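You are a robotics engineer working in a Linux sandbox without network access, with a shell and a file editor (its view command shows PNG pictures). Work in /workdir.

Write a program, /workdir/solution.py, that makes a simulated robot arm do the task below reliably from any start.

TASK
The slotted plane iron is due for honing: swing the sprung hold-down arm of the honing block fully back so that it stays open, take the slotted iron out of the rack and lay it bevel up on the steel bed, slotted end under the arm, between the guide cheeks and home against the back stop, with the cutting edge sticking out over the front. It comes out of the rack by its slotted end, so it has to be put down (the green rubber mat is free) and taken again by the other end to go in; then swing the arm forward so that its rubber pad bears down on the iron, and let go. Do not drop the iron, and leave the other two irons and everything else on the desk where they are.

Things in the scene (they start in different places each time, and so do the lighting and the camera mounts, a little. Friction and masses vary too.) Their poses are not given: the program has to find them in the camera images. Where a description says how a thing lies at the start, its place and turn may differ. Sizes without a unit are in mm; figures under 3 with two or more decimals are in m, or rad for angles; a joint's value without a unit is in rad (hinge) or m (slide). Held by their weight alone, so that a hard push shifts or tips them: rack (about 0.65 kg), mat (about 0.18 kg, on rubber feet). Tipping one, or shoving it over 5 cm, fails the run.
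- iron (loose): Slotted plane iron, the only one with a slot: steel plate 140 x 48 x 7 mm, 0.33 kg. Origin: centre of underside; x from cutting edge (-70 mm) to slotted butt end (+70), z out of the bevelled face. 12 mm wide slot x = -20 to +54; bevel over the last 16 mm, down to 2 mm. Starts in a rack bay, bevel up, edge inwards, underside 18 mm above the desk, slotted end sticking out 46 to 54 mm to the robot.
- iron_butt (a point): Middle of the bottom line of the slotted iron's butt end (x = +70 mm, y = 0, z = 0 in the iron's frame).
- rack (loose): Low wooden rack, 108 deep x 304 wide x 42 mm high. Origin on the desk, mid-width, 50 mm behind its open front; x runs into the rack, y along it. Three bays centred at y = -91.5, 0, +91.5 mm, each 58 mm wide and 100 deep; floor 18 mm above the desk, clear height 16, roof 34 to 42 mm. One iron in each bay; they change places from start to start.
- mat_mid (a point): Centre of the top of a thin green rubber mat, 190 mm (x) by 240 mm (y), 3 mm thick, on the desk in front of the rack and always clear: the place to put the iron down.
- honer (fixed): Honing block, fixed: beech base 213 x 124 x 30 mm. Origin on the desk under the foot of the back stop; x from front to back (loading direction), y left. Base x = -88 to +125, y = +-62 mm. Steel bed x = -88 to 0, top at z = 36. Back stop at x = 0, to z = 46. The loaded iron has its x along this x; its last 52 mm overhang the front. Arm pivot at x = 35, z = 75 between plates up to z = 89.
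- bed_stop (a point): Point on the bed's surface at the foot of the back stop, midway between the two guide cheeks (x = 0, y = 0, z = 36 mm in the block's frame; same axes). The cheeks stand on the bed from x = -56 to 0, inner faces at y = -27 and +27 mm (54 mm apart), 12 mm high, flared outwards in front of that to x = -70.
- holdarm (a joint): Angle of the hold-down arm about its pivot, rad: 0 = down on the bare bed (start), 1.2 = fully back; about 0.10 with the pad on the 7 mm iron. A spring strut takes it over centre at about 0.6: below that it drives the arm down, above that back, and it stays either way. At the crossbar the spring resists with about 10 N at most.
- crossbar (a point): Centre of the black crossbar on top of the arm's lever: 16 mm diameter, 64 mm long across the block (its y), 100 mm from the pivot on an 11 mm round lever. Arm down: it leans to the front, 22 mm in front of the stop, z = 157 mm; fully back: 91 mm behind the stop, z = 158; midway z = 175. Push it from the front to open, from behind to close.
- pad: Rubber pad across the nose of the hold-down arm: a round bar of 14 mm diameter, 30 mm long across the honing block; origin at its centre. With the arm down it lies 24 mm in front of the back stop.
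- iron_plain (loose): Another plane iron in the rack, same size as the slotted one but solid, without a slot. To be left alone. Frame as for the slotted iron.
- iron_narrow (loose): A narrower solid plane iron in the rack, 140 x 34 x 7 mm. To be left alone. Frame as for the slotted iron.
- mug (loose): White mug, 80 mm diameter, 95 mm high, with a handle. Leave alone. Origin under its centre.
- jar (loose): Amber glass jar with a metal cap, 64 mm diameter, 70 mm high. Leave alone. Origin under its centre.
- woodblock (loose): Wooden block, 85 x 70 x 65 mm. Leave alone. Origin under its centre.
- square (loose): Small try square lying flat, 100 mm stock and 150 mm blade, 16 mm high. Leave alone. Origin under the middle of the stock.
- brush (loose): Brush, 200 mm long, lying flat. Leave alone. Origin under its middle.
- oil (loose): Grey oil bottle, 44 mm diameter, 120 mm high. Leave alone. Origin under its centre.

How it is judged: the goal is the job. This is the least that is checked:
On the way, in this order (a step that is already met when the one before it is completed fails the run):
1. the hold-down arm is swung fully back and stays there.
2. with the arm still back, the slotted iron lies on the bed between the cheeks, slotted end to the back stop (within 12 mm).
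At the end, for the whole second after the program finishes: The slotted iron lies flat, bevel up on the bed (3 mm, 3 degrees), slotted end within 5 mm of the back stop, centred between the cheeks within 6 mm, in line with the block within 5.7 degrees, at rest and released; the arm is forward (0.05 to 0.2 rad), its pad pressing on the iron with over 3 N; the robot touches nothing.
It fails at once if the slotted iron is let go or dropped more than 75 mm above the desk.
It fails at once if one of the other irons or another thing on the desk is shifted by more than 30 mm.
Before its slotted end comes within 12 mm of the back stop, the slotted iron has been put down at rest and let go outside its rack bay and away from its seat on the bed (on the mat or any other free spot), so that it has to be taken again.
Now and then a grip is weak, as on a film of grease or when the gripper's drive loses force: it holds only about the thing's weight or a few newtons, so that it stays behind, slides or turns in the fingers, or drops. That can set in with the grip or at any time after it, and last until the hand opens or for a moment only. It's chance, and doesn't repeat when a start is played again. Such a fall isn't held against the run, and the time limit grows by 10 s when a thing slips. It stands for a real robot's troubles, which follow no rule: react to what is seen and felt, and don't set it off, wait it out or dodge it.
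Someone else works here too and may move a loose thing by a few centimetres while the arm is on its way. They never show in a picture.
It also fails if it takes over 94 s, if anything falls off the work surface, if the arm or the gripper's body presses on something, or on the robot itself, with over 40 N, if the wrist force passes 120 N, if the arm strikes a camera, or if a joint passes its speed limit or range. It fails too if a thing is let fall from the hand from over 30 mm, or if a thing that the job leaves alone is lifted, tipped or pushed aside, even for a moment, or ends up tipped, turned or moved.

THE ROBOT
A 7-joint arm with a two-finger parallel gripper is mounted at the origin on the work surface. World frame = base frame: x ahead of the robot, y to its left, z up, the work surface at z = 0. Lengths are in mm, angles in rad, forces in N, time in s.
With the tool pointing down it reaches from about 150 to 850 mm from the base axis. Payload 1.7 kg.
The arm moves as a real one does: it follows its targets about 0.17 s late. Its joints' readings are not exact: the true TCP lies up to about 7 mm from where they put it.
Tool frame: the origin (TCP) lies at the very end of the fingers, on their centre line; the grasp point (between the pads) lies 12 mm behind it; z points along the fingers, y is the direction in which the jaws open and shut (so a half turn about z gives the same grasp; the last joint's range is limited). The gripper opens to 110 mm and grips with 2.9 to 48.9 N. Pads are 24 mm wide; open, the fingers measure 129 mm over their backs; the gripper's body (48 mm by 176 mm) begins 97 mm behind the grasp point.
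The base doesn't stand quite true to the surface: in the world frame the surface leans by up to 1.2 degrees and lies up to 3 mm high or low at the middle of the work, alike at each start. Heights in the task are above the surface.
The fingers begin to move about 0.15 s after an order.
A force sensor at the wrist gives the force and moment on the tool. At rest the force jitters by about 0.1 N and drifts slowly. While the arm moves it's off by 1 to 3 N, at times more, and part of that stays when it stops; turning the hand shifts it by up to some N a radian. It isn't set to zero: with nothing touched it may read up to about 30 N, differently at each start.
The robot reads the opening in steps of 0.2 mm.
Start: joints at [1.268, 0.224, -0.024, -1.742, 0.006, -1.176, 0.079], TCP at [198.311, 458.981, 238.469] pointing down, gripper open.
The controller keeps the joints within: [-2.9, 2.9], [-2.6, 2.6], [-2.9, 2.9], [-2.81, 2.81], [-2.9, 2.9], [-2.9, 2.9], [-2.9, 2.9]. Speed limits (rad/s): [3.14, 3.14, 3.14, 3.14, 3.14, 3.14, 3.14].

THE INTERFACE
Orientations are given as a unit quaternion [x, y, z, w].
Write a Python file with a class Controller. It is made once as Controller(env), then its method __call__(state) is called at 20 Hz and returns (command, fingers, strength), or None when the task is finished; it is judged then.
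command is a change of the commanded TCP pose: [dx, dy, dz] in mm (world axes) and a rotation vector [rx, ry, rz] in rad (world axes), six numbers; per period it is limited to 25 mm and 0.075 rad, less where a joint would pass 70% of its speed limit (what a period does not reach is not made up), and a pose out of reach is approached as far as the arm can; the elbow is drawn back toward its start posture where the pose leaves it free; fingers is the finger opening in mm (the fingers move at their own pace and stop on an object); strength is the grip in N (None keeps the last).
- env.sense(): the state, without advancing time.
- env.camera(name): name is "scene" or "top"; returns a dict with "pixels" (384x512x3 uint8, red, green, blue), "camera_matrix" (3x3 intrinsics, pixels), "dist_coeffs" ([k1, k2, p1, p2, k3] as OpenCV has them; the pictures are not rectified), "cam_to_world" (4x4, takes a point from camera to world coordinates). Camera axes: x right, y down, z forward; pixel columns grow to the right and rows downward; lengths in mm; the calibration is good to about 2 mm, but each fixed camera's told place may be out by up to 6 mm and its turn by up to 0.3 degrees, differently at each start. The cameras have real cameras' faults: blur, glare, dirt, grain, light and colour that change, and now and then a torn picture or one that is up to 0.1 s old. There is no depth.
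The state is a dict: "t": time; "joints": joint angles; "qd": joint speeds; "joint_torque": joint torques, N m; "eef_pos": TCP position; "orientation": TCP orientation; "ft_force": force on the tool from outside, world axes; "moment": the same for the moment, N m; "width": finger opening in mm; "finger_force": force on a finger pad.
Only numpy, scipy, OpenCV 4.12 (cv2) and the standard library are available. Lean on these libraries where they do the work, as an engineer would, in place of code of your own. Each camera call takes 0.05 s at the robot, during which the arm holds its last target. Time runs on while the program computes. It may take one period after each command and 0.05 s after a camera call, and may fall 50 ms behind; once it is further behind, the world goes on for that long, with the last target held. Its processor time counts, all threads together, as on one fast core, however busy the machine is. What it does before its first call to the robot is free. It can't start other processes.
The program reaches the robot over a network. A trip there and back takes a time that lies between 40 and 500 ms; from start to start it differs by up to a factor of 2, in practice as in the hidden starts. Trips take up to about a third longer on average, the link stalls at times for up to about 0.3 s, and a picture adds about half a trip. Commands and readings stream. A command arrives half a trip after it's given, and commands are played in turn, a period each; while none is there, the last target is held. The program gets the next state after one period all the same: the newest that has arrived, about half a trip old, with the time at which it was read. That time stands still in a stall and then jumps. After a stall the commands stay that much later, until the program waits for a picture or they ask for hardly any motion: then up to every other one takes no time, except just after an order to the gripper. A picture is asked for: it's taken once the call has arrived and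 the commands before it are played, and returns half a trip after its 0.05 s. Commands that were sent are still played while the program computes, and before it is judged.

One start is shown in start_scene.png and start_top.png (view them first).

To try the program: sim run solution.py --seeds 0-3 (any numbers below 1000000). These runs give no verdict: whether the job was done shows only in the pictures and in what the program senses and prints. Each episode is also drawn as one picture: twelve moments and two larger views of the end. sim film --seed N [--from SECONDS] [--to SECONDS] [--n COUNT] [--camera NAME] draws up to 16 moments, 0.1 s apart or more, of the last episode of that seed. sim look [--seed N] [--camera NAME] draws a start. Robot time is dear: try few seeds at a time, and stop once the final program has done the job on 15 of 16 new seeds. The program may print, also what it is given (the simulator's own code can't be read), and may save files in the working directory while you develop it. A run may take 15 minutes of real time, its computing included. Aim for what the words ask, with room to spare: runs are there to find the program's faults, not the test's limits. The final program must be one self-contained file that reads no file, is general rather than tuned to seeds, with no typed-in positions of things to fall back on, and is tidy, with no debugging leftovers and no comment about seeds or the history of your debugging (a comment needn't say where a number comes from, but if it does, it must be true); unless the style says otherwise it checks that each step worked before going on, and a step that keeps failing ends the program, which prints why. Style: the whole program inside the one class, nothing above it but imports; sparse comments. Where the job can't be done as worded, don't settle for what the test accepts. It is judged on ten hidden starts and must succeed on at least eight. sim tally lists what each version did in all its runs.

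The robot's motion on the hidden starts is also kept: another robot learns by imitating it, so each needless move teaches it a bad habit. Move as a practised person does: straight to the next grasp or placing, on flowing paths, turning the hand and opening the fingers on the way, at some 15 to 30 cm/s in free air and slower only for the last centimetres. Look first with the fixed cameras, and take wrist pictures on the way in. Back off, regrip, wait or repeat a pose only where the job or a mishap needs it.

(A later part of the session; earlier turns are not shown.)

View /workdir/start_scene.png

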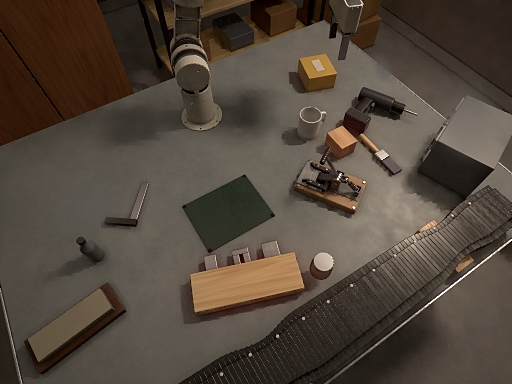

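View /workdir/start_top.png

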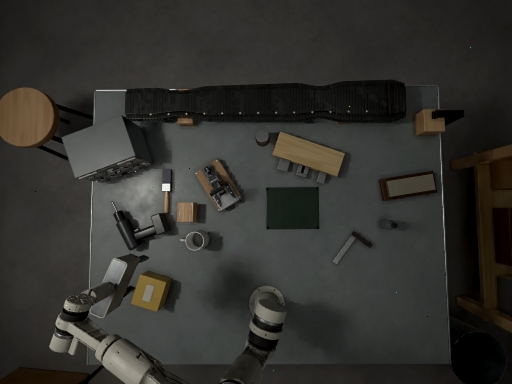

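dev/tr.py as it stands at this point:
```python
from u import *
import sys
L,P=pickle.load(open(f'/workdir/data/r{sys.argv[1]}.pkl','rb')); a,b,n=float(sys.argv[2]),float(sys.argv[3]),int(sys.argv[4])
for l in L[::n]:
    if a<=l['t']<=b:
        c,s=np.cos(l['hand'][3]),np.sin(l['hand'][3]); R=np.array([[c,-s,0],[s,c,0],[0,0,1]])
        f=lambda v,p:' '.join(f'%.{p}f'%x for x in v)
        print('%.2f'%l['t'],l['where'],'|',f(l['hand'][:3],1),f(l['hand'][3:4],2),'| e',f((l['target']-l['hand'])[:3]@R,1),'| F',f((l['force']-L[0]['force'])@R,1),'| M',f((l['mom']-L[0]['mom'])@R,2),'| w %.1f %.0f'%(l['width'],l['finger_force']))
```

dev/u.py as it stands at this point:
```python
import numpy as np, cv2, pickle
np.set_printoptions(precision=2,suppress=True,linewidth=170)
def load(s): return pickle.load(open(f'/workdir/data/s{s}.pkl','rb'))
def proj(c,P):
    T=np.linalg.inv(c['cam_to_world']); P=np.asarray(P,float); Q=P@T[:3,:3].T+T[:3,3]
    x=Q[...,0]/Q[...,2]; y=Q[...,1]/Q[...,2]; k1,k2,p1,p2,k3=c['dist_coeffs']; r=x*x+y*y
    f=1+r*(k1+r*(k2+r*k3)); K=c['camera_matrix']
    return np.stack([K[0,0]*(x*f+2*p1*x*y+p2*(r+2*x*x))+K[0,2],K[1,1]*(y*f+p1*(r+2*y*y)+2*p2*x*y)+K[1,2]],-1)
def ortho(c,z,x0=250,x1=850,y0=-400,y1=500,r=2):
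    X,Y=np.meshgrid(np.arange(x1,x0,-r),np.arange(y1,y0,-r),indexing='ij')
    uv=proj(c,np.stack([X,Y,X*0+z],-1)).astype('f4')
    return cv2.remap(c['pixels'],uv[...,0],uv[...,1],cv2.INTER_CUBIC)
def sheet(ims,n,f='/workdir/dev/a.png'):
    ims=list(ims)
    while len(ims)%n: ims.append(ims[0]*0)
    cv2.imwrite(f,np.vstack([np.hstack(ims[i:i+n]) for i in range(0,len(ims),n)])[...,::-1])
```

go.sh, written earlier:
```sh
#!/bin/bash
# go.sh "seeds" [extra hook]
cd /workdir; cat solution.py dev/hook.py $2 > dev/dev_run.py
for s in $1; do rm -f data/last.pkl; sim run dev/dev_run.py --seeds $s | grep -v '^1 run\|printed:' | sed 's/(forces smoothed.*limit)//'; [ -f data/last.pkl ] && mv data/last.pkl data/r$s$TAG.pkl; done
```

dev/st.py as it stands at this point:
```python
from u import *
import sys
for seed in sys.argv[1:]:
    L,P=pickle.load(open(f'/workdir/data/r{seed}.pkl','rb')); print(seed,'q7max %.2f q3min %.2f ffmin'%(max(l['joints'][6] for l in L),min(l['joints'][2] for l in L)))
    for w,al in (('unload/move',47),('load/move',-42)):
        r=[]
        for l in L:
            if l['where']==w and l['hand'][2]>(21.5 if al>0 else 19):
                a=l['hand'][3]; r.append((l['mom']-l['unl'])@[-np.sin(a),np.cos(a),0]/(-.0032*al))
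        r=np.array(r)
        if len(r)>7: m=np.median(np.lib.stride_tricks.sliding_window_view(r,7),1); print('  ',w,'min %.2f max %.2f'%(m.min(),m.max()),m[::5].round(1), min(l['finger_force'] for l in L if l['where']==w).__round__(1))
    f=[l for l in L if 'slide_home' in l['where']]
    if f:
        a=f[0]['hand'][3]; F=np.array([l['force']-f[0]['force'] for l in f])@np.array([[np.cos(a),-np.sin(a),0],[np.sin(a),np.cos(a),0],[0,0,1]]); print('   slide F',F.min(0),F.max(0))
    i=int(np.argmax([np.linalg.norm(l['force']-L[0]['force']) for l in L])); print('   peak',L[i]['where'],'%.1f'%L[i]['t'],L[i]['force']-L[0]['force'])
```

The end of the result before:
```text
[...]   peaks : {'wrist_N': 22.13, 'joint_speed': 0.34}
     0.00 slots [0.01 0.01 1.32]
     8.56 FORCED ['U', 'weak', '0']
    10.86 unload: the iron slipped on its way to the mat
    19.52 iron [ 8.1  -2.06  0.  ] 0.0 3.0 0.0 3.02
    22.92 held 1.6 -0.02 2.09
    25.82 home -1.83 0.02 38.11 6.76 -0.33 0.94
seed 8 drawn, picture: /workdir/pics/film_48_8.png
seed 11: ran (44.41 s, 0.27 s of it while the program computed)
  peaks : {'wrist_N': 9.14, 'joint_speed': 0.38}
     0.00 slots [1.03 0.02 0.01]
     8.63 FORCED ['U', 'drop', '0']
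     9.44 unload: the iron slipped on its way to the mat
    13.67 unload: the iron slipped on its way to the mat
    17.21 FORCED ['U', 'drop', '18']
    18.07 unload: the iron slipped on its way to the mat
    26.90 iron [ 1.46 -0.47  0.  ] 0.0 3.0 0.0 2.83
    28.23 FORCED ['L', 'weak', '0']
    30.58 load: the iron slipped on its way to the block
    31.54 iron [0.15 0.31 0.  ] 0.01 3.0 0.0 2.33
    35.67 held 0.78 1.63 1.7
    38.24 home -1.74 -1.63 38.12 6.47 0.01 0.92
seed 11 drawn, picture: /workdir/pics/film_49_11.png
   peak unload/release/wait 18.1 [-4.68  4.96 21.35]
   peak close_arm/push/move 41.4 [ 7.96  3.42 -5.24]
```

```bash
cd /workdir/dev; python3 tr.py 11 11.4 13.0 1| cut -d' ' -f1,3-; echo; python3 tr.py 8 13.2 15.5 2| cut -d' ' -f1,3-;  python3 tr.py 8 17.6 18.4 2| cut -d' ' -f1,3-
```

```bash
cd /workdir; cat solution.py
```

```text
11.42 | 507.9 -216.2 27.2 3.12 | e -0.5 -0.5 -13.1 | F 1.9 -0.1 -0.4 | M -0.04 -0.13 -0.01 | w 71.9 0
11.47 | 508.3 -216.2 24.2 3.12 | e -0.3 -0.4 -11.1 | F 0.5 -1.0 -0.4 | M -0.04 -0.12 -0.01 | w 71.9 0
11.52 | 508.4 -216.1 21.4 3.12 | e -0.2 -0.3 -8.8 | F 0.6 -0.5 -0.0 | M -0.06 -0.13 -0.01 | w 71.9 0
11.57 | 508.6 -216.0 19.0 3.12 | e -0.1 -0.2 -6.6 | F 0.7 -0.5 -0.3 | M -0.05 -0.13 0.00 | w 71.9 0
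11.62 | 508.6 -215.9 16.9 3.12 | e -0.1 -0.1 -4.7 | F 0.6 -0.5 -0.3 | M -0.05 -0.12 -0.00 | w 71.9 0
11.67 | 508.7 -215.8 15.3 3.12 | e 0.0 -0.0 -3.1 | F 0.4 -0.0 -0.4 | M -0.05 -0.13 -0.01 | w 71.9 0
11.72 | 508.8 -215.7 14.2 3.12 | e 0.1 0.0 -1.9 | F -0.0 0.0 0.2 | M -0.05 -0.13 -0.01 | w 71.9 0
11.78 | 508.8 -215.7 13.3 3.12 | e 0.1 0.1 -1.0 | F 0.1 -0.4 0.3 | M -0.04 -0.12 -0.01 | w 71.9 0
11.82 | 508.8 -215.7 12.9 3.12 | e 0.2 0.0 -0.6 | F 0.2 -0.1 0.2 | M -0.05 -0.13 -0.00 | w 71.9 0
11.87 | 508.9 -215.7 12.7 3.12 | e 0.2 0.0 -0.5 | F 0.7 -0.3 0.3 | M -0.05 -0.13 -0.01 | w 71.9 0
11.92 | 508.9 -215.8 12.6 3.12 | e 0.2 0.0 -0.4 | F 0.5 -0.3 0.2 | M -0.06 -0.12 -0.01 | w 69.4 0
11.97 | 508.9 -215.8 12.6 3.12 | e 0.2 0.0 -0.3 | F 0.5 -0.2 0.3 | M -0.05 -0.12 -0.01 | w 62.0 0
12.02 | 508.9 -215.8 12.6 3.12 | e 0.2 0.0 -0.3 | F 0.4 -0.3 0.3 | M -0.04 -0.12 -0.00 | w 55.8 0
12.07 | 508.9 -215.7 12.5 3.12 | e 0.2 0.1 -0.2 | F 1.7 -0.4 -0.5 | M 0.25 -0.20 0.02 | w 48.0 5
12.12 | 508.9 -215.7 12.5 3.12 | e 0.2 0.1 0.0 | F 0.4 -0.7 0.2 | M -0.10 -0.12 0.00 | w 47.5 48
12.17 | 508.9 -215.7 12.5 3.12 | e 0.2 0.1 0.5 | F 0.5 -0.6 0.4 | M -0.10 -0.13 0.01 | w 47.5 48
12.22 | 508.9 -215.7 12.5 3.12 | e 0.2 0.1 1.2 | F 0.7 -0.4 0.4 | M -0.08 -0.17 0.00 | w 47.5 48
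12.27 | 509.0 -215.6 12.4 3.12 | e 0.3 0.2 2.3 | F 0.2 -1.1 0.3 | M -0.13 -0.08 0.01 | w 47.7 36
12.32 | 508.8 -215.5 12.3 3.12 | e 0.1 0.2 3.6 | F -0.7 -0.6 -0.2 | M -0.07 0.06 0.00 | w 47.8 9
12.37 | 508.1 -215.4 12.3 3.12 | e -0.6 0.3 4.8 | F 0.2 0.5 0.3 | M 0.06 -0.00 -0.04 | w 47.8 7
12.42 | 507.9 -215.3 12.6 3.12 | e -0.8 0.5 5.7 | F 0.2 0.6 -0.2 | M 0.11 -0.06 -0.06 | w 47.8 7
12.47 | 507.9 -215.3 13.3 3.12 | e -0.8 0.5 6.2 | F 0.4 -0.0 -0.4 | M 0.02 -0.12 -0.03 | w 47.8 7
12.52 | 507.9 -215.3 14.1 3.12 | e -0.6 0.4 6.5 | F 1.1 0.4 -0.5 | M -0.01 -0.14 -0.03 | w 47.8 7
12.57 | 508.1 -215.4 15.3 3.12 | e -0.4 0.4 5.4 | F 0.4 0.3 -0.7 | M 0.02 -0.12 -0.03 | w 47.8 7
12.62 | 508.2 -215.4 16.2 3.12 | e -0.2 0.4 4.5 | F 0.8 0.7 -0.6 | M 0.05 -0.11 -0.03 | w 47.8 7
12.68 | 508.4 -215.4 17.5 3.12 | e -0.1 0.3 3.1 | F 0.9 0.4 -1.0 | M 0.07 -0.11 -0.04 | w 47.8 7
12.72 | 508.6 -215.4 18.4 3.12 | e 0.1 0.3 2.2 | F 0.4 0.5 -0.9 | M 0.05 -0.10 -0.03 | w 47.8 7
12.77 | 509.0 -215.5 19.2 3.12 | e 0.5 0.3 1.3 | F 0.0 0.2 -0.9 | M 0.05 -0.09 -0.04 | w 47.8 7
12.82 | 509.0 -215.4 19.6 3.12 | e 0.5 0.3 0.5 | F -0.4 0.1 -1.7 | M 0.02 0.00 -0.05 | w 47.8 14
12.87 | 508.8 -215.3 19.7 3.12 | e 0.3 0.3 -0.3 | F -0.2 -0.2 -1.9 | M -0.02 0.03 -0.03 | w 47.8 14
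12.91 | 508.7 -215.3 19.8 3.12 | e 0.1 0.3 -1.2 | F 0.4 -0.4 -1.6 | M -0.08 0.01 0.00 | w 47.8 14
12.97 | 508.7 -215.5 19.6 3.12 | e 0.2 0.0 -1.8 | F 0.2 -0.8 -1.8 | M -0.16 -0.09 0.04 | w 47.8 14

13.26 | 560.7 -145.4 36.3 2.77 | e -1.9 -0.0 -19.5 | F 1.1 -2.2 -0.7 | M -0.18 -0.09 -0.00 | w 71.9 0
13.37 | 561.1 -145.2 28.6 2.77 | e -1.9 0.3 -14.7 | F 1.9 -1.5 -0.1 | M -0.19 -0.11 0.00 | w 71.9 0
13.47 | 561.9 -145.2 22.7 2.77 | e -1.4 0.5 -10.3 | F 1.7 -1.4 0.0 | M -0.19 -0.12 0.00 | w 71.9 0
13.56 | 562.7 -145.6 18.5 2.77 | e -0.6 0.5 -6.4 | F 0.1 -1.0 -0.1 | M -0.18 -0.12 0.00 | w 71.9 0
13.67 | 563.1 -146.0 14.9 2.77 | e -0.0 0.2 -2.8 | F 0.8 -1.7 -0.3 | M -0.18 -0.11 0.00 | w 71.9 0
13.77 | 563.2 -146.1 13.1 2.77 | e 0.1 0.2 -1.0 | F 1.2 -1.9 0.1 | M -0.18 -0.11 0.00 | w 71.9 0
13.87 | 563.2 -146.2 12.5 2.77 | e 0.2 0.1 -0.4 | F 1.1 -1.6 0.1 | M -0.19 -0.11 0.00 | w 71.9 0
13.97 | 563.3 -146.3 12.4 2.77 | e 0.2 0.0 -0.3 | F 0.9 -1.5 0.0 | M -0.18 -0.11 0.00 | w 62.0 0
14.07 | 563.1 -146.4 12.3 2.77 | e 0.1 -0.2 -0.2 | F 2.2 -0.6 0.2 | M 0.01 -0.32 0.00 | w 47.1 47
14.16 | 563.1 -146.4 12.3 2.77 | e 0.1 -0.2 0.5 | F 1.5 -1.5 0.1 | M -0.19 -0.16 -0.01 | w 46.9 48
14.27 | 563.1 -146.4 12.3 2.77 | e 0.1 -0.2 2.3 | F 1.6 -1.6 0.3 | M -0.15 -0.24 -0.02 | w 46.9 48
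14.36 | 563.0 -146.4 12.2 2.77 | e -0.0 -0.2 4.7 | F 0.6 -2.1 1.0 | M -0.19 0.07 -0.00 | w 46.9 48
14.47 | 561.9 -146.1 12.6 2.77 | e -1.1 -0.2 6.8 | F 0.9 -2.0 -0.4 | M -0.21 -0.06 0.00 | w 46.9 48
14.56 | 561.8 -146.1 13.9 2.77 | e 0.0 -0.3 7.7 | F 1.8 -2.1 -1.8 | M -0.20 -0.23 -0.00 | w 46.9 48
14.67 | 561.7 -146.0 15.8 2.77 | e 6.1 -0.3 7.1 | F 1.1 -1.4 -3.4 | M -0.19 -0.26 0.01 | w 46.9 48
14.75 | 561.7 -146.1 17.5 2.77 | e 17.4 -0.4 5.6 | F 0.7 -1.8 -4.0 | M -0.18 -0.20 -0.01 | w 46.9 48
14.86 | 560.7 -145.7 19.8 2.77 | e 28.8 -0.4 3.3 | F 0.7 -1.0 -3.8 | M -0.18 -0.10 0.00 | w 46.9 48
14.95 | 556.7 -144.1 20.7 2.77 | e 36.9 -0.3 2.4 | F 0.6 -1.6 -2.6 | M -0.18 -0.11 -0.00 | w 46.9 48
15.07 | 546.6 -140.2 21.5 2.77 | e 38.5 -0.4 1.6 | F 0.5 -2.0 -2.8 | M -0.15 -0.14 0.00 | w 46.9 48
15.17 | 535.6 -135.2 22.1 2.77 | e 38.8 0.3 1.0 | F 0.3 -2.6 -4.3 | M -0.20 -0.14 -0.00 | w 46.9 48
15.26 | 525.2 -131.1 22.7 2.77 | e 39.7 -0.8 0.9 | F 0.4 -1.9 -3.4 | M -0.18 -0.14 -0.01 | w 46.9 48
15.36 | 513.8 -126.6 22.9 2.77 | e 38.7 -3.7 1.9 | F 1.3 -2.6 -3.4 | M -0.19 -0.14 -0.01 | w 46.9 48
15.47 | 501.4 -121.5 23.0 2.77 | e 36.2 -7.3 3.4 | F 1.5 -1.6 -2.3 | M -0.18 -0.14 0.00 | w 46.9 48
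17.60 | 438.5 -79.0 16.9 0.89 | e -0.9 -0.0 -11.6 | F 1.7 0.3 -3.1 | M -0.09 -0.38 0.04 | w 46.9 48
17.77 | 437.9 -79.4 9.2 0.89 | e -0.3 -0.2 -4.0 | F 3.5 0.3 -3.5 | M -0.11 -0.34 0.04 | w 46.9 48
17.87 | 437.8 -79.7 7.3 0.89 | e -0.0 -0.1 -2.1 | F 2.2 2.8 4.2 | M 0.29 -0.45 0.09 | w 46.9 48
17.97 | 437.8 -79.7 6.7 0.89 | e 0.1 -0.1 -1.5 | F 1.4 6.1 18.7 | M 1.01 -0.41 0.07 | w 46.9 48
18.06 | 437.8 -79.7 6.7 0.89 | e 0.1 -0.1 -1.5 | F 1.2 6.7 21.0 | M 1.13 -0.35 0.07 | w 46.9 48
18.13 | 437.8 -79.7 6.7 0.89 | e 0.1 -0.1 -1.5 | F 1.0 6.8 21.2 | M 1.15 -0.32 0.07 | w 46.9 48
18.27 | 438.2 -80.0 5.1 0.89 | e 0.0 0.4 0.9 | F 2.7 -0.4 -0.0 | M -0.10 -0.23 0.05 | w 61.8 0
18.37 | 437.8 -79.9 4.8 0.89 | e -0.1 0.0 5.0 | F 2.6 -0.2 0.2 | M -0.10 -0.22 0.04 | w 70.7 0
```

```text
import cv2
import numpy as np
from numpy.lib.stride_tricks import sliding_window_view
from scipy.spatial.transform import Rotation


class Controller:
    """Loads the slotted plane iron into the honing block.

    A pose is (x, y, z, yaw, pitch) in a frame that lies in the desk. Things are placed as the scene
    camera sees them; each look also finds the gripper's body, which ties that view to the arm.
    """

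    # The desk's plane in the arm's own readings, measured by touch: z = a + b x + c y.
    DESK = (4.89, -0.01803, -0.01138)

    # Shapes, as boxes (x0, x1, y0, y1, z0, z1) in each thing's own frame.
    IRON = [(-70, 70, -24, 24, 0, 7)]
    SLOT = [(-20, 54, -6, 6, 7, 7), (-20, 54, -24, 24, 7, 7)]
    RACK = [(-50, 58, -152, 152, 34, 42)]
    RACK_FLOOR = [(-50, 58, -152, 152, 0, 18)]
    MAT = [(-95, 95, -120, 120, 0, 3)]
    BLOCK = [(-88, 125, -62, 62, 0, 30), (-88, 0, -50, 50, 30, 36), (-56, 0, 27, 42, 36, 48),
             (-56, 0, -42, -27, 36, 48), (0, 12, -42, 42, 30, 46), (20, 118, -25, 25, 30, 34)]
    PIVOT = [(-10, 55, -22, 22, 50, 89), (55, 112, -10, 10, 40, 70)]
    MUG = [(-40, 40, -40, 40, 0, 95)]
    BODY = [(-24.5, 24.5, -88, 88, 122, 202)]
    RIM = [(-19.5, 19.5, -83, 83, 202, 202)]
    WRIST = [(-25, 25, -25, 25, 203, 330)]
    HUES = np.array([[1 / 3, 1 / 3, 1 / 3], [1.5, 0, -1.5], [-0.5, 1, -0.5]])

    BUTT_GRIP, EDGE_GRIP = 47, -42  # where along the iron the pads go
    TIP_GAP = 1.6  # fingertips above the iron's underside
    OPEN, FIRM, LIGHT = 72, 48, 14
    PERIOD, FAST, CARRY, NEAR, SPIN = 0.05, 270, 190, 70, 1.25
    TRIES = 5

    def __init__(self, env):
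        self.env = env
        a, b, c = self.DESK
        self.lean = Rotation.align_vectors([[-b, -c, 1]], [[0, 0, 1]])[0].as_matrix()
        self.origin = np.array([0, 0, a])
        self.target = None
        self.fingers, self.strength = 110, self.FIRM
        self.doubt = 0  # about the iron's place: 0 known, 1 after a slip, 2 not found at a first look
        self.laid = False
        self.steps = self.job()

    def __call__(self, state):
        self.read(state)
        try:
            pose = next(self.steps)
        except StopIteration:
            return None
        except RuntimeError as reason:
            print(f"Stopped: {reason}")
            return None
        turn = Rotation.from_matrix(self.axes(pose) @ self.aim.T).as_rotvec()
        command = np.r_[self.lean @ (pose - self.target)[:3], self.lean @ turn]
        self.target, self.aim = np.array(pose), self.axes(pose)
        return command, self.fingers, self.strength

    def read(self, state):
        self.state = state
        self.tool = self.lean.T @ Rotation.from_quat(state["orientation"]).as_matrix() * [-1, 1, -1]
        x, y, z = self.tool[:, 0]
        near = np.pi if self.target is None else self.target[3]
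        yaw = near + (np.arctan2(y, x) - near + np.pi) % (2 * np.pi) - np.pi
        self.hand = np.r_[(state["eef_pos"] - self.origin) @ self.lean, yaw, np.arcsin(z)]
        self.force = state["ft_force"] @ self.lean
        self.moment = state["moment"] @ self.lean
        if self.target is None:
            self.target, self.aim = self.hand, self.tool

    # The job: each step returns what went wrong, or nothing

    def job(self):
        self.survey()
        for step in (self.open_arm, self.unload, self.load, self.close_arm):
            for _ in range(self.TRIES):
                trouble = yield from step()
                if not trouble:
                    break
                print(f"{step.__name__}: {trouble}")
            else:
                raise RuntimeError(f"{step.__name__} keeps failing: {trouble}")

    def open_arm(self):
        self.fingers = 0
        arc = self.arc(0, 0.85, np.pi)
        hover = self.hover(self.BUTT_GRIP)
        legs = [(self.reach(self.block, -85, 0, 175, np.pi), self.FAST), *arc,
                (self.raised(0.55 * arc[-1][0] + 0.45 * hover, 175), self.FAST, self.OPEN),
                (self.raised(hover, 90), self.FAST), (hover, 160)]
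        if self.target[2] < 180:
            legs.insert(0, (self.raised(self.target, 190), self.FAST))
        felt = yield from self.push(legs)
        yield from self.look()
        if self.crossbar_back() < (-0.4 if felt else 0.3):
            return "the hold-down arm did not stay back"

    def unload(self):
        if self.doubt:
            yield from self.approach(self.BUTT_GRIP)
        trouble = yield from self.take(self.BUTT_GRIP)
        if trouble:
            return trouble
        spot = np.r_[self.mat[:2] - 18 * self.axes(self.rack)[:2, 0], 3, self.block[3], 0]
        rest = self.reach(spot, self.BUTT_GRIP, 0, self.TIP_GAP + 0.6)
        legs = [*self.way_out(rest), (self.raised(rest, 29), self.CARRY), (self.raised(rest, 10), self.NEAR)]
        if (yield from self.move([*legs, (rest, 25)], self.carry_watch())):
            yield from self.recover()
            if self.laid and abs(self.iron[3] - spot[3]) < 0.3:
                return None
            return "the iron slipped on its way to the mat"
        yield from self.settle(3)
        self.iron, self.laid = spot, True
        yield from self.release()

    def way_out(self, rest):
        """Legs that draw the iron out of its bay and back past the ends of the other two."""
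        x, y, _ = self.inner(self.rack, (self.target + self.offset)[:3])
        legs = [(self.raised(self.target, 29, level=True), self.NEAR)]
        if self.racked():
            legs = [(self.reach(self.rack, x, self.bay, 21.5 + self.TIP_GAP, np.pi), 25),
                    (self.reach(self.rack, -177, self.bay, 21.5 + self.TIP_GAP, np.pi), 130)]
        if x > -200:
            y += np.clip(self.inner(self.rack, rest[:3])[1] - y, -20, 20)
            clear = self.reach(self.rack, -215, y, 29)
            legs.append((np.r_[clear[:3], self.target[3] - 0.12, 0], 130))
        return legs

    def load(self):
        yield from self.approach(self.EDGE_GRIP)
        trouble = yield from self.take(self.EDGE_GRIP)
        if trouble:
            return trouble
        ahead, aside = 0, 0
        if not self.on_bed():
            slipped = yield from self.move(self.way_in(), self.carry_watch())
            if not slipped:
                yield from self.look()
                ahead, aside = self.held_iron()
                print("borne", self.borne(), self.state["width"])
            if slipped or self.borne() < 0.25 or not self.holding():
                yield from self.recover()
                return "the iron slipped on its way to the block"
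            if self.crossbar_back() < -0.4:
                yield from self.recover()
                raise RuntimeError("the hold-down arm has come down again")
        trouble = yield from self.slide_home(70 - self.EDGE_GRIP + ahead / 2, -aside)
        yield from self.recover() if trouble else self.release()
        return trouble

    def way_in(self):
        """Legs that bring the iron in line with the bed, over the mug if that stands in the way."""
        goal = self.reach(self.block, self.EDGE_GRIP - 166, 0, 46)
        gaps = []
        for pose in np.linspace(self.target, goal, 20):
            x, y, _ = self.inner(pose + self.offset, self.mug[:3])
            gaps.append(np.hypot(max(abs(x - 42) - 70, 0), max(abs(y) - 35, 0)))
        if min(gaps) < min(90, gaps[-1] - 5):
            return [(self.raised(self.target, 115, level=True), self.CARRY),
                    (self.raised(goal, 115), self.CARRY), (goal, 130)]
        if self.support(self.outer(self.iron, [[66, -20, 0], [66, 20, 0]])).max() > 10:
            return [(self.at(self.target, 0, 0, 8), self.NEAR),
                    (self.raised(self.target, 54, level=True), self.NEAR), (self.raised(goal, 54), 110),
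                    (goal, self.NEAR)]
        return [(self.raised(self.target, 20, level=True), self.NEAR),
                (self.raised(0.6 * self.target + 0.4 * goal, 44, level=True), self.CARRY), (goal, self.CARRY)]

    def slide_home(self, length, aside):
        """Feed the iron in, giving way to the cheeks, until the back stop is felt."""
        seat, frame = 36.5 + self.TIP_GAP, self.axes(self.block)
        force, moment = self.force, self.moment
        x, y, z = self.inner(self.block, (self.target + self.offset)[:3])
        turn, speed, caught = self.target[3] - self.block[3], 0.0, 0.0
        for _ in range(round(10 / self.PERIOD)):
            actual = self.inner(self.block, (self.hand + self.offset)[:3])[0]
            butt = actual + length
            push, _, up = (self.force - force) @ frame * [-1, 1, 1]
            side = (self.moment - moment) @ frame[:, 0] / 0.2  # steadier than the force reading
            if self.state["width"] < 45:
                return "the iron fell out of the fingers"
            blocked = push > 5.5 + 0.4 * max(up, 0)
            caught += self.PERIOD * blocked
            if blocked and butt > -9:
                print("home", butt, y, z, push, side, up)
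                yield self.reach(self.block, actual, y, z)
                return None
            if caught > 1.5 or blocked and butt < -76 or push > 35:
                print("jam", butt, y, z, push, side, up)
                yield self.reach(self.block, actual, y, z)
                yield from self.move([(self.reach(self.block, -length - 102, y, z), self.NEAR)])
                return "the iron does not go in between the cheeks"
            if butt > 18:
                break
            rubbing = abs(side) > 2
            speed = min(speed + 12, np.clip(-4 * (x + length), 10, 32 if rubbing or butt < -90 else 70))
            x = min(x + speed * self.PERIOD, actual + 5 if blocked else max(x, actual + speed * 0.5))
            aside += 0.3 * np.sign(side) * rubbing
            y, turn = y + 0.4 * (aside - y), 0.7 * turn
            if x + length > -82:
                z += 0.2 * (seat + (2 if x + length < -25 else 0) - z) if up < 10 else 0.2
            yield self.reach(self.block, x, y, z, turn)
        self.along += max(butt, 0)
        return "the back stop was not felt"

    def close_arm(self):
        arc = self.arc(1.2, 0.38, 0)
        legs = [(self.reach(self.block, 20, 0, 188), self.FAST), (self.reach(self.block, 128, 0, 188), self.FAST),
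                *arc, (self.at(arc[-1][0], 15, 0, 42), 160)]
        if self.target[2] < 100:
            legs[:0] = [(self.raised(self.target, 62), 150), (self.reach(self.block, -70, 0, 150), self.FAST, 0)]
        felt = yield from self.push(legs)
        yield from self.settle(4)
        self.view = self.picture("scene")
        if self.crossbar_back() > (0.4 if felt else -0.3):
            return "the hold-down arm did not come forward"

    # Handling

    def arc(self, start, end, turn):
        """Legs that scoop the crossbar along; fingers that rise too slowly would jam the lever."""
        side = 20 * np.sign(start - end)
        points = [(x + side, z - below) for (x, z), below in
                  zip(map(self.crossbar, np.linspace(start, end, 6)), (24, 20, 17, 14, 12, 11))]
        (x, z), poses = points[0], [self.reach(self.block, x, 0, z, turn) for x, z in points]
        return [(self.reach(self.block, x + side, 0, z - 16, turn), 190), *((pose, self.NEAR) for pose in poses)]

    def push(self, legs):
        """Run the legs; true if the lever's spring was felt on the way."""
        force, moment, loads = self.force, self.moment, []

        def blocked():
            loads.append(np.linalg.norm(self.moment - moment))
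            return np.linalg.norm(self.force - force) > 50

        if (yield from self.move(legs, blocked)):
            yield from self.move([(self.raised(self.hand, self.hand[2] + 40), self.NEAR)])
            raise RuntimeError("the hand met something in its way")
        return max(loads) > 0.7

    def hover(self, along):
        pose = self.reach(self.iron, along, 0, 0)
        return self.raised(pose, max(pose[2] + (16, 40, 140)[self.doubt], 56 * self.racked()), level=True)

    def approach(self, along):
        hover = self.hover(along)
        yield from self.move([(self.raised(self.target, max(hover[2] - 2, self.target[2])), 90),
                              (hover, self.CARRY, self.OPEN)])
        yield from self.look()

    def take(self, along):
        """Find the iron from the hovering hand and grip it across its width."""
        expected = self.iron
        found = self.find_iron()
        if found and (self.doubt == 2 or np.linalg.norm((self.iron - expected) * [1, 1, 0, 100, 0]) > 30):
            self.doubt = min(self.doubt, 1)
            yield from self.approach(along)
            found = self.find_iron()
        self.doubt, self.laid = 1 if found else 2, False
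        if not found:
            return "the iron is not in sight"
        grip = self.reach(self.iron, along, 0, self.TIP_GAP if abs(self.iron[4]) < 0.05 else 0)
        tips = self.outer(grip + self.offset, self.grid(np.array([-12, 12]), np.array([-42, -26, 26, 42]), 0))
        grip[2] += np.clip((self.support(tips) + 0.8 - tips[..., 2]).max(), 0, 2.2)
        above = self.at(grip, 0, 0, 13)
        above[2] = max(above[2], min(grip[2] + 9 + np.linalg.norm((grip - self.target)[:2]), self.target[2]))
        yield self.target
        free, self.unloaded = self.force, self.moment
        if (yield from self.move([(above, 110), (self.at(grip, 0, 0, 6), self.NEAR), (grip, 40)],
                                 lambda: self.force[2] - free[2] > 8)):
            yield self.raised(self.target, self.hand[2] + 3)
            return "a finger came down on something"
        self.fingers, self.strength = 30, self.FIRM
        yield from self.wait(2, lambda: self.holding() or self.state["width"] < 45)
        if not self.holding():
            yield from self.release()
            return "the fingers did not close on the iron"
        self.along, self.doubt = along, 0

    def holding(self):
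        return 45 < self.state["width"] < 51 and self.state["finger_force"] > 1

    def borne(self):
        """The share of the iron's overhanging weight that is felt at the wrist."""
        return (self.moment - self.unloaded) @ self.tool[:, 1] / (-0.0032 * self.along)

    def carry_watch(self):
        """A test for a slip: the pads lose their load, or the lift does not take the iron's weight."""
        start, shares = self.hand, []

        def slipped():
            if self.hand[2] > start[2] + 2.5 or shares:
                shares.append(self.borne())
                if self.state["finger_force"] < 0.9 * self.FIRM:
                    return True
            early = 9 < len(shares) < 16 and abs(self.hand[3] - start[3]) < 0.15  # turning shifts the sensor
            return self.state["width"] < 45 or early and np.median(shares[-9:]) < 0.3

        return slipped

    def recover(self):
        """Note where a slipping iron should be, lay it down there if it is still held, and let go."""
        yield from self.wait(1, lambda: not self.holding() or self.error() < 4)
< truncated lines 307-387 >
...oints):
        """Height of the desk, mat, rack floor or block under each point."""
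        height = np.zeros(points.shape[:-1])
        for boxes, pose in ((self.MAT, self.mat), (self.RACK_FLOOR, self.rack), (self.BLOCK, self.block)):
            x, y, _ = np.moveaxis(self.inner(pose, points), -1, 0)
            for x0, x1, y0, y1, _, top in boxes:
                height = np.maximum(height, top * ((x > x0) & (x < x1) & (y > y0) & (y < y1)))
        return height

    def resting(self, iron):
        """The iron's pose with the height and pitch at which it would lie there."""
        iron = self.raised(iron, 0, level=True)
        xs = np.arange(-66, 67, 4) * 0.98
        height = self.support(self.outer(iron, self.grid(xs, np.array([-15, 0, 15]), 0))).max(1)
        balance = 8 * (height[0] == 18)  # an iron poised on the rack's lip is taken to have tipped
        rear, front = xs < balance, xs > balance
        slope = (height[front] - height[rear, None]) / (xs[front] - xs[rear, None])
        middle = height[rear, None] - slope * xs[rear, None]
        best = (middle + slope * balance).argmax()
        iron[2], iron[4] = middle.flat[best], np.arctan(slope.flat[best])
        depth = self.inner(self.rack, iron[:3])[0] + 120
        if height[0] == 18 and iron[4] < -9 / depth:  # the rack's roof holds the edge down
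            iron[2], iron[4] = 18 - 9 * (70 - depth) / depth, -9 / depth
        return iron

    def in_bay(self, slot_end):
        return self.resting(self.at(self.rack, 4 - slot_end, self.bay, 0, np.pi))

    def racked(self):
        return self.support(self.outer(self.iron, [[-68, 0, 0]]))[0] == 18

    def on_bed(self):
        return abs(self.iron[2] - 36) < 1 and abs(self.inner(self.block, self.iron[:3])[1]) < 8

    # Vision

    def survey(self):
        views = [self.picture("scene"), self.picture("top")]
        rack, block, mat = self.rough_poses(views)
        racks = [self.match(view, self.RACK, rack, 18, 0.07)[0] for view in views]
        shift = (racks[0] - racks[1]) * [1, 1, 0, 0, 0]
        self.rack, self.offset = racks[0], shift / 2
        self.block = self.match(views[0], self.BLOCK, block + shift / 2, 15, 0.1, [(self.PIVOT, block)])[0]
        self.mat = self.match(views[0], self.MAT, mat, 18, 0.1)[0]
        slots = {y: sum(self.slot_end(view, pose, y)[1] for view, pose in zip(views, racks))
                 for y in (-91.5, 0, 91.5)}
        self.bay, runner_up = sorted(slots, key=slots.get)[:0:-1]
        print("slots", np.array(list(slots.values())))
        if slots[self.bay] < slots[runner_up] + 0.15:
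            raise RuntimeError("no slotted iron can be made out in the rack")
        self.iron = self.in_bay(self.slot_end(views[0], self.rack, self.bay)[0])
        self.mug = self.find_mug(views, shift)

    def look(self):
        """Take a picture with the hand at rest and measure where the hand appears in it."""
        if not (yield from self.settle(1.5)):
            self.target, self.aim = self.hand, self.tool
        hand = self.target + self.offset
        for _ in range(3):
            self.view = self.picture("scene")
            seen, quality = self.match(self.view, self.BODY, hand, 15, 0, [(self.WRIST, hand)], self.RIM)
            print("offset", (seen - self.target)[:2], quality)
            if quality > 1.4:
                self.offset = (seen - self.target) * [1, 1, 0, 0, 0]
                return

    def cover(self):
        w = max(self.state["width"], self.fingers) / 2
        fingers = [(-14, 14, w - 4, w + 10, 0, 122), (-14, 14, -w - 10, 4 - w, 0, 122)]
        return [(self.BODY + self.WRIST + fingers, self.target + self.offset), (self.RACK, self.rack),
                (self.BLOCK[2:4], self.block), (self.MUG, self.mug)]

    def find_iron(self):
        racked = self.racked()
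        if racked:
            before = 4 - self.inner(self.rack, self.iron[:3])[0]
            self.rack = self.match(self.view, self.RACK, self.rack, 50, 0.3, self.cover()[:1])[0]
            iron = self.iron = self.in_bay(before)
            for _ in range(2):
                end, contrast = self.slot_end(self.view, self.rack, self.bay, self.outer(iron, [54, 0, 7])[2])
                iron = self.in_bay(end)
            print("slot", end, contrast)
            if contrast > 0.15 and end < 112:
                if self.doubt or abs(end - before) > 15:  # the first look was free of the hand's shadow
                    self.iron = iron
                return True
        if racked or self.doubt:
            self.mat = self.match(self.view, self.MAT, self.mat, 40, 0.25, self.cover())[0]
            sides = (-60, 0, 60) if self.doubt == 2 else (0,)
            guesses = [self.resting(self.at(self.iron, x, y, 0)) for x in (-45, 0, 45) for y in sides]
            iron, quality = max(map(self.search, guesses), key=lambda fit: fit[1])
        else:
            iron, quality = self.match(self.view, self.IRON, self.iron, 50, 0.5, self.cover(), self.SLOT)
            if abs(iron[3] - self.iron[3]) < 0.04:
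                iron[3] = self.iron[3]
        print("iron", self.inner(self.iron, iron[:3]), iron[3] - self.iron[3], iron[2], iron[4], quality)
        if quality < 1.4:
            return self.laid
        beyond = self.inner(self.block, self.outer(iron, [70, 0, 0]))[0] if iron[2] > 30 else 0
        self.iron = self.resting(self.at(iron, -max(beyond, 0), 0, 0))
        return True

    def held_iron(self):
        """Where the iron in the fingers is seen, relative to where the hand's pose puts it."""
        expected = self.at(self.target + self.offset, -self.along, 0, -self.TIP_GAP)
        seen, quality = self.match(self.view, self.IRON, expected, 12, 0, self.cover(), self.SLOT)
        x, y, _ = self.inner(expected, seen[:3])
        print("held", x, y, quality)
        return (x, y) if quality > 1.45 and abs(y) < 9 else (0, 0)

    def search(self, guess):
        iron = self.match(self.view, self.IRON, guess, 40, 0.6, self.cover(), self.SLOT)[0]
        for _ in range(2):
            iron, quality = self.match(self.view, self.IRON, self.resting(iron), 18, 0.08, self.cover(), self.SLOT)
        return iron, quality

    def crossbar_back(self):
        """Near +1 if the dark crossbar is seen at the back, near -1 if at the front."""
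        darkness = []
        for x, z in (self.crossbar(1.2), self.crossbar(0.05)):
            strip = self.outer(self.block, self.grid(x + np.arange(-30, 31), np.arange(-24, 25, 3), z))
            profile = cv2.blur(np.median(self.sample(self.view, strip).mean(2), 1)[None], (7, 1))[0] + 0.01
            darkness.append(max(1 - profile[i] / min(profile[i - 15], profile[i + 15]) for i in range(22, 39)))
        print("lever", np.array(darkness))
        return max(darkness[0], 0) - max(darkness[1], 0)

    def find_mug(self, views, shift):
        """The mug's bright rim, where both cameras see it."""
        xs, ys = np.arange(100, 750, 2.5), np.arange(-450, 550, 2.5)
        radius = np.linalg.norm(self.grid(np.arange(-20, 21) * 2.5, np.arange(-20, 21) * 2.5, 0), axis=2)
        ring, fits = np.float32(abs(radius - 38) < 2), []
        for view, moved in zip(views, (0, shift[:3])):
            plan = np.log(self.sample(view, self.grid(xs, ys, 95) - moved).min(2) + 0.1)
            ridge = np.clip(cv2.GaussianBlur(plan, (0, 0), 0.8) - cv2.GaussianBlur(plan, (0, 0), 2.5), -0.08, 0.08)
            fits.append(cv2.dilate(cv2.filter2D(ridge, -1, ring), np.ones((3, 3))))
        j, i = cv2.minMaxLoc(np.minimum(*fits))[3]
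        return np.array([xs[i], ys[j], 0, 0, 0])

    def picture(self, name):
        shot = self.env.camera(name)
        pose = np.asarray(shot["cam_to_world"])
        view = {"eye": (pose[:3, 3] - self.origin) @ self.lean, "axes": self.lean.T @ pose[:3, :3],
                "matrix": np.asarray(shot["camera_matrix"]), "dist": shot["dist_coeffs"],
                "image": shot["pixels"].astype(np.float32)}
        desk = self.sample(view, self.grid(np.arange(150, 750, 20), np.arange(-450, 450, 20), 0))
        view["image"] /= np.median(desk, (0, 1)) + 1
        return view

    @staticmethod
    def sample(view, points):
        p = ((points - view["eye"]) @ view["axes"]).astype(np.float32)
        x, y = p[..., 0] / p[..., 2], p[..., 1] / p[..., 2]
        k1, k2, p1, p2, k3 = map(float, view["dist"])
        r = x * x + y * y
        gain = 1 + r * (k1 + r * (k2 + r * k3)) + 2 * p1 * y + 2 * p2 * x
        (fx, _, cx), (_, fy, cy), _ = view["matrix"].tolist()
        return cv2.remap(view["image"], fx * (x * gain + p2 * r) + cx, fy * (y * gain + p1 * r) + cy,
                         cv2.INTER_LINEAR, borderMode=cv2.BORDER_REPLICATE)

    def hidden(self, view, points, things):
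        blocked = np.zeros(len(points), bool)
        for boxes, pose in things:
            start = self.inner(pose, points)
            ray = self.inner(pose, view["eye"]) - start + 1e-9
            for box in boxes:
                t = (np.reshape(box, (3, 2)) + [0.1, -0.1] - start[..., None]) / ray[..., None]
                blocked |= t.min(2).max(1).clip(0) < t.max(2).min(1)
        return blocked

    def edges(self, view, boxes, pose, cover, marks):
        points, across = [], []
        for box in [*boxes, *marks]:
            for k in (0, 1):
                low, high = box[2 - 2 * k:4 - 2 * k]
                for s in np.linspace(low + 8, high - 8, max(1, int(high - low) // 10)):
                    for side in box[2 * k:2 * k + 2]:
                        for z in box[4 if box[5] - box[4] > 7 else 5:]:
                            points.append((s, side, z) if k else (side, s, z))
                            across.append(k)
        points = np.array(points)
        seen = ~self.hidden(view, self.outer(pose, points), [(boxes, pose), *cover])
        return points[seen], np.array(across)[seen]

    def scores(self, view, points, across, pose, reach, step):
        """Edge strength under a model, for each shift of it in its own plane."""
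        eye, level = self.inner(pose, view["eye"]), np.median(points[:, 2])
        flat = eye[:2] + (points - eye)[:, :2] * (level - eye[2]) / (points[:, 2:] - eye[2])
        cells, n = np.rint(flat / step).astype(int), int(np.ceil(reach / step))
        pad = int(8 / step) + 3
        low, high = cells.min(0) - n - pad, cells.max(0) + n + pad + 1
        xs, ys = (np.arange(a, b) * step for a, b in zip(low, high))
        patch = self.sample(view, self.outer(pose, self.grid(xs, ys, level)))
        along = np.ones(2 * int(8 / step) + 1)
        slope = np.array([-1, -1, -1, 0, 1, 1, 1] if step < 1.5 else [-1, 0, 1], float)
        kernels = along / along.sum(), slope / slope.clip(0).sum()
        total = 0
        for k in (0, 1):
            change = cv2.sepFilter2D(patch, -1, kernels[k], kernels[1 - k])
            strength = np.sqrt(np.sqrt(cv2.transform(np.square(cv2.transform(change, self.HUES)), np.ones((1, 3)))))
            i, j = (cells[across == k] - low - n).T
            total = total + sliding_window_view(strength, (2 * n + 1,) * 2)[i, j].sum(0)
        return total / len(points)

    def match(self, view, boxes, pose, reach, turn, cover=(), marks=()):
        """The best pose within reach (mm) and turn (rad) of a guess, and how well it stands out."""
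        typical = None
        for step in (2.5, 1.0):
            points, across = self.edges(view, boxes, pose, cover, marks)
            if len(points) < 6:
                return pose, 0.0
            fine = step / np.ptp(points[:, :2], axis=0).max() * 1.5
            count = int(np.ceil(turn / fine))
            turns = np.arange(-count, count + 1) * fine
            score = np.array([self.scores(view, points, across, pose + [0, 0, 0, t, 0], reach, step)
                              for t in turns])
            typical = typical or np.median(score)
            best = np.array(np.unravel_index(score.argmax(), score.shape))
            peak = best - np.array(score.shape) // 2.0
            for k, unit in enumerate(np.eye(3, dtype=int)):
                if 0 < best[k] < score.shape[k] - 1:
                    a, b, c = (score[tuple(best + d * unit)] for d in (-1, 0, 1))
                    peak[k] += 0.5 * (c - a) / (2 * b - a - c + 1e-9)
            pose = self.at(pose + [0, 0, 0, peak[0] * fine, 0], peak[1] * step, peak[2] * step, 0)
            reach, turn = 3, min(turn, fine * 0.75)
        return pose, score.max() / typical

    def rough_poses(self, views):
        """Rough poses of the rack, the block and the mat, from their colours."""
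        xs, ys = np.arange(150, 850, 5), np.arange(-650, 550, 5)
        local = self.grid(np.arange(-36, 37) * 5, np.arange(-36, 37) * 5, 0)

        def find(chart, areas, degrees):
            chart = np.pad(chart.astype(np.float32), 36)
            found = []
            for yaw in np.radians(degrees):
                x, y, _ = self.inner(np.array([0, 0, 0, yaw, 0]), local).transpose(2, 0, 1)
                stencil = np.zeros(x.shape, np.float32)
                for x0, x1, y0, y1, weight in areas:
                    stencil[(x > x0) & (x < x1) & (y > y0) & (y < y1)] = weight
                _, fit, _, (j, i) = cv2.minMaxLoc(cv2.matchTemplate(chart, stencil, cv2.TM_CCORR))
                found.append((fit / stencil.clip(0).sum(), xs[i], ys[j], 0, yaw, 0))
            return np.array(max(found)[1:])

        plans = np.array([self.sample(view, self.grid(xs, ys, 36)) for view in views])
        wood = ((plans[..., 0] - plans[..., 2]) / (plans.mean(-1) + 0.25)).mean(0)
        wood = np.clip(1.5 * wood / np.percentile(wood, 98.5), 0, 1)
        rack = find(wood, [(-70, 78, -172, 172, -1), (-50, 58, -152, 152, 1)], range(-90, 90, 5))
        x, y, _ = self.inner(rack, self.grid(xs, ys, 0)).transpose(2, 0, 1)
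        wood[(abs(x - 4) < 62) & (abs(y) < 160)] = 0
        block = find(wood, [(-105, 142, -80, 80, -0.5), (-88, 125, -62, 62, 1), (-90, 112, -24, 24, -0.7),
                            (-90, 10, -45, 45, -0.7)], range(-90, 120, 5))
        plan = np.mean([self.sample(view, self.grid(xs, ys, 3)) for view in views], 0)
        green = np.clip(4 * (plan[..., 1] - plan[..., 0]) / (plan.mean(-1) + 0.1), -0.3, 1)
        mat = find(green, [(-115, 115, -140, 140, -1), (-95, 95, -120, 120, 1)], range(-90, 90, 10))
        return rack, block, mat

    def slot_end(self, view, rack, bay, height=25):
        """Where a dark slot that runs out of a bay ends, and with what contrast."""
        frame = self.at(rack, -50, bay, 0, np.pi)
        strip = self.sample(view, self.outer(frame, self.grid(np.arange(6, 130), np.arange(-21, 22), height)))
        strip = cv2.blur(strip.mean(2), (5, 5)) + 0.05
        dark = 1 - strip[:, 15:28] / np.minimum(strip[:, 2:15], strip[:, 28:41])
        means = sliding_window_view(dark.clip(0), 13, 0).mean(2)
        drop = (np.minimum(means, 2 * np.minimum.accumulate(means))[:-13] - means[13:]).max(1)
        return 18.5 + drop.argmax(), drop.max()
```

```bash
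cd /workdir; cp solution.py dev/verbose.py; python3 - <<'E'
import re
s=open('solution.py').read()
def rep(a,b):
    global s
    assert s.count(a)==1,(a,s.count(a)); s=s.replace(a,b)
s=re.sub(r'\n *print\("(borne|home|jam|slots|offset|slot|iron|held|lever)".*','',s)
rep('''        self.survey()
        for step in (self.open_arm,''','''        for step in (self.survey, self.open_arm,''')
rep('''            raise RuntimeError("no slotted iron can be made out in the rack")''','''            return "no slotted iron can be made out in the rack"''')
rep('''        self.mug = self.find_mug(views, shift)
''','''        self.mug = self.find_mug(views, shift)
        yield self.target
''')
rep('''keeps failing: {trouble}")
''','''keeps failing: {trouble}")
        print("The iron is against the back stop and the arm is down on it.")
''')
rep('''        grip = self.reach(self.iron, along, 0, self.TIP_GAP if abs(self.iron[4]) < 0.05 else 0)
''','''        gap = self.TIP_GAP if abs(self.iron[4]) < 0.05 else -2 * self.racked()
        grip = self.reach(self.iron, along, 0, gap)
''')
rep(".max(), 0, 2.2)",".max(), 0, 3.8 - gap)")
rep("        yield from self.recover() if trouble else self.release()\n","        yield from (self.recover() if trouble else self.release())\n")
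rep('''    def find_iron(self):
''','''    def find_iron(self):
        """Bring the iron's pose up to date from the last picture; true if it is then known."""
''')
rep("        self.laid = False\n        self.steps","        self.laid = False  # whether it was set down by hand, so that its place is known unseen\n        self.steps")
rep("# steadier than the force reading","# the wrist is 0.2 m up; steadier than the force")
rep("self.reach(self.block, self.EDGE_GRIP - 166, 0, 46)","self.reach(self.block, -96 - (70 - self.EDGE_GRIP), 0, 46)")
open('solution.py','w').write(s)
E
grep -n "print(" solution.py; awk 'length>120' solution.py
cat > dev/end.py <<'E'

_cl = _Base.close_arm
def _close(s):
    r = yield from _cl(s)
    if not r:
        yield from s.move([(s.raised(s.at(s.target, -60, 200, 0), 300), 300)]); yield from s.settle(3); s.picture('scene'); s.picture('top')
    return r
_close.__name__ = 'close_arm'
Controller.close_arm = _close
E
cat > dev/es.py <<'E'
from u import *
import sys; sys.path.insert(0,'/workdir')
import solution
class Env:
    def camera(s,n): return s.d
env=Env(); c=solution.Controller(env); out=[]
def crop(v,p,z,xr,yr,r): return (c.sample(v,c.outer(p,c.grid(np.arange(*xr,r),np.arange(*yr,r),z))).transpose(1,0,2)[::-1]*120).clip(0,255).astype('u1').copy()
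for seed in sys.argv[1:]:
    L,P=pickle.load(open(f'/workdir/data/r{seed}.pkl','rb')); V=[]
    for p in (P[0],P[-2]): env.d=p['shot']; V.append(c.picture('scene'))
    p=P[2]; R=[c.match(v,c.RACK,p['rack'],40,.2)[0] for v in V]; M=[c.match(v,c.MAT,p['mat'],40,.2)[0] for v in V]
    print(seed,'rack moved',(R[1]-R[0])*[1,1,1,57,0],'mat',(M[1]-M[0])*[1,1,1,57,0])
    a=crop(V[1],p['block'],43,(-160,40),(-60,60),.4); q=lambda x,y:(int((x+160)/.4),int((60-y)/.4)); cv2.rectangle(a,q(-140,-24),q(0,24),(0,255,0))
    r=R[0]+[0,0,0,np.pi/2,0]; out+=[a,np.vstack([crop(v,r,25,(-150,150),(30,120),.6)[:150,:500] for v in V])]
sheet(out,4)
E
dev/go.sh "30 31 32 33" dev/end.py; cd dev; python3 es.py 30 31 32 33; python3 st.py 30 31 32 33 | grep -v "move min"
```

View /workdir/dev/a.png

```text
56:            print(f"Stopped: {reason}")
83:                print(f"{step.__name__}: {trouble}")
86:        print("The iron is against the back stop and the arm is down on it.")
seed 30: ran (28.97 s, 0.16 s of it while the program computed)
  peaks : {'wrist_N': 9.67, 'joint_speed': 0.43}
    27.32 The iron is against the back stop and the arm is down on it.
seed 30 drawn, picture: /workdir/pics/film_50_30.png
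seed 31: ran (27.93 s, 0.16 s of it while the program computed)
  peaks : {'wrist_N': 9.29, 'joint_speed': 0.34}
    26.34 The iron is against the back stop and the arm is down on it.
seed 31 drawn, picture: /workdir/pics/film_51_31.png
seed 32: ran (34.55 s, 0.27 s of it while the program computed)
  peaks : {'wrist_N': 20.25, 'joint_speed': 0.62}
    17.45 load: the iron slipped on its way to the block
    32.92 The iron is against the back stop and the arm is down on it.
seed 32 drawn, picture: /workdir/pics/film_52_32.png
seed 33: ran (27.48 s, 0.14 s of it while the program computed)
  peaks : {'wrist_N': 9.25, 'joint_speed': 0.43}
    25.88 The iron is against the back stop and the arm is down on it.
seed 33 drawn, picture: /workdir/pics/film_53_33.png
30 rack moved [-0.04  0.01  0.    0.04  0.  ] mat [ 0.02 -0.02  0.    0.02  0.  ]
31 rack moved [-0.02 -0.04  0.   -0.    0.  ] mat [0.06 0.11 0.   0.04 0.  ]
32 rack moved [-0.   -0.01  0.   -0.01  0.  ] mat [ 0.03  0.    0.   -0.    0.  ]
33 rack moved [ 0.03 -0.04  0.   -0.01  0.  ] mat [-0.09  0.03  0.   -0.01  0.  ]
30 q7max 2.88 q3min -0.45 ffmin
   slide F [-6.51 -1.33 -1.58] [1.47 0.69 0.99]
   peak load/release/wait 21.1 [-5.71 -8.19 -1.7 ]
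31 q7max 2.89 q3min -0.70 ffmin
   slide F [-6.32 -1.6  -0.68] [1.11 0.65 1.06]
   peak open_arm/push/move 3.3 [-4.98 -4.54 -8.06]
32 q7max 2.89 q3min -1.41 ffmin
   slide F [-6.75 -1.39 -0.93] [1.6  1.08 1.52]
   peak load/recover/release/wait 17.3 [-4.69  3.03 19.46]
33 q7max 2.89 q3min -1.01 ffmin
   slide F [-6.81 -0.7  -0.48] [0.71 0.95 1.4 ]
   peak _close/close_arm/push/move 22.9 [ 6.91  2.08 -6.69]
```

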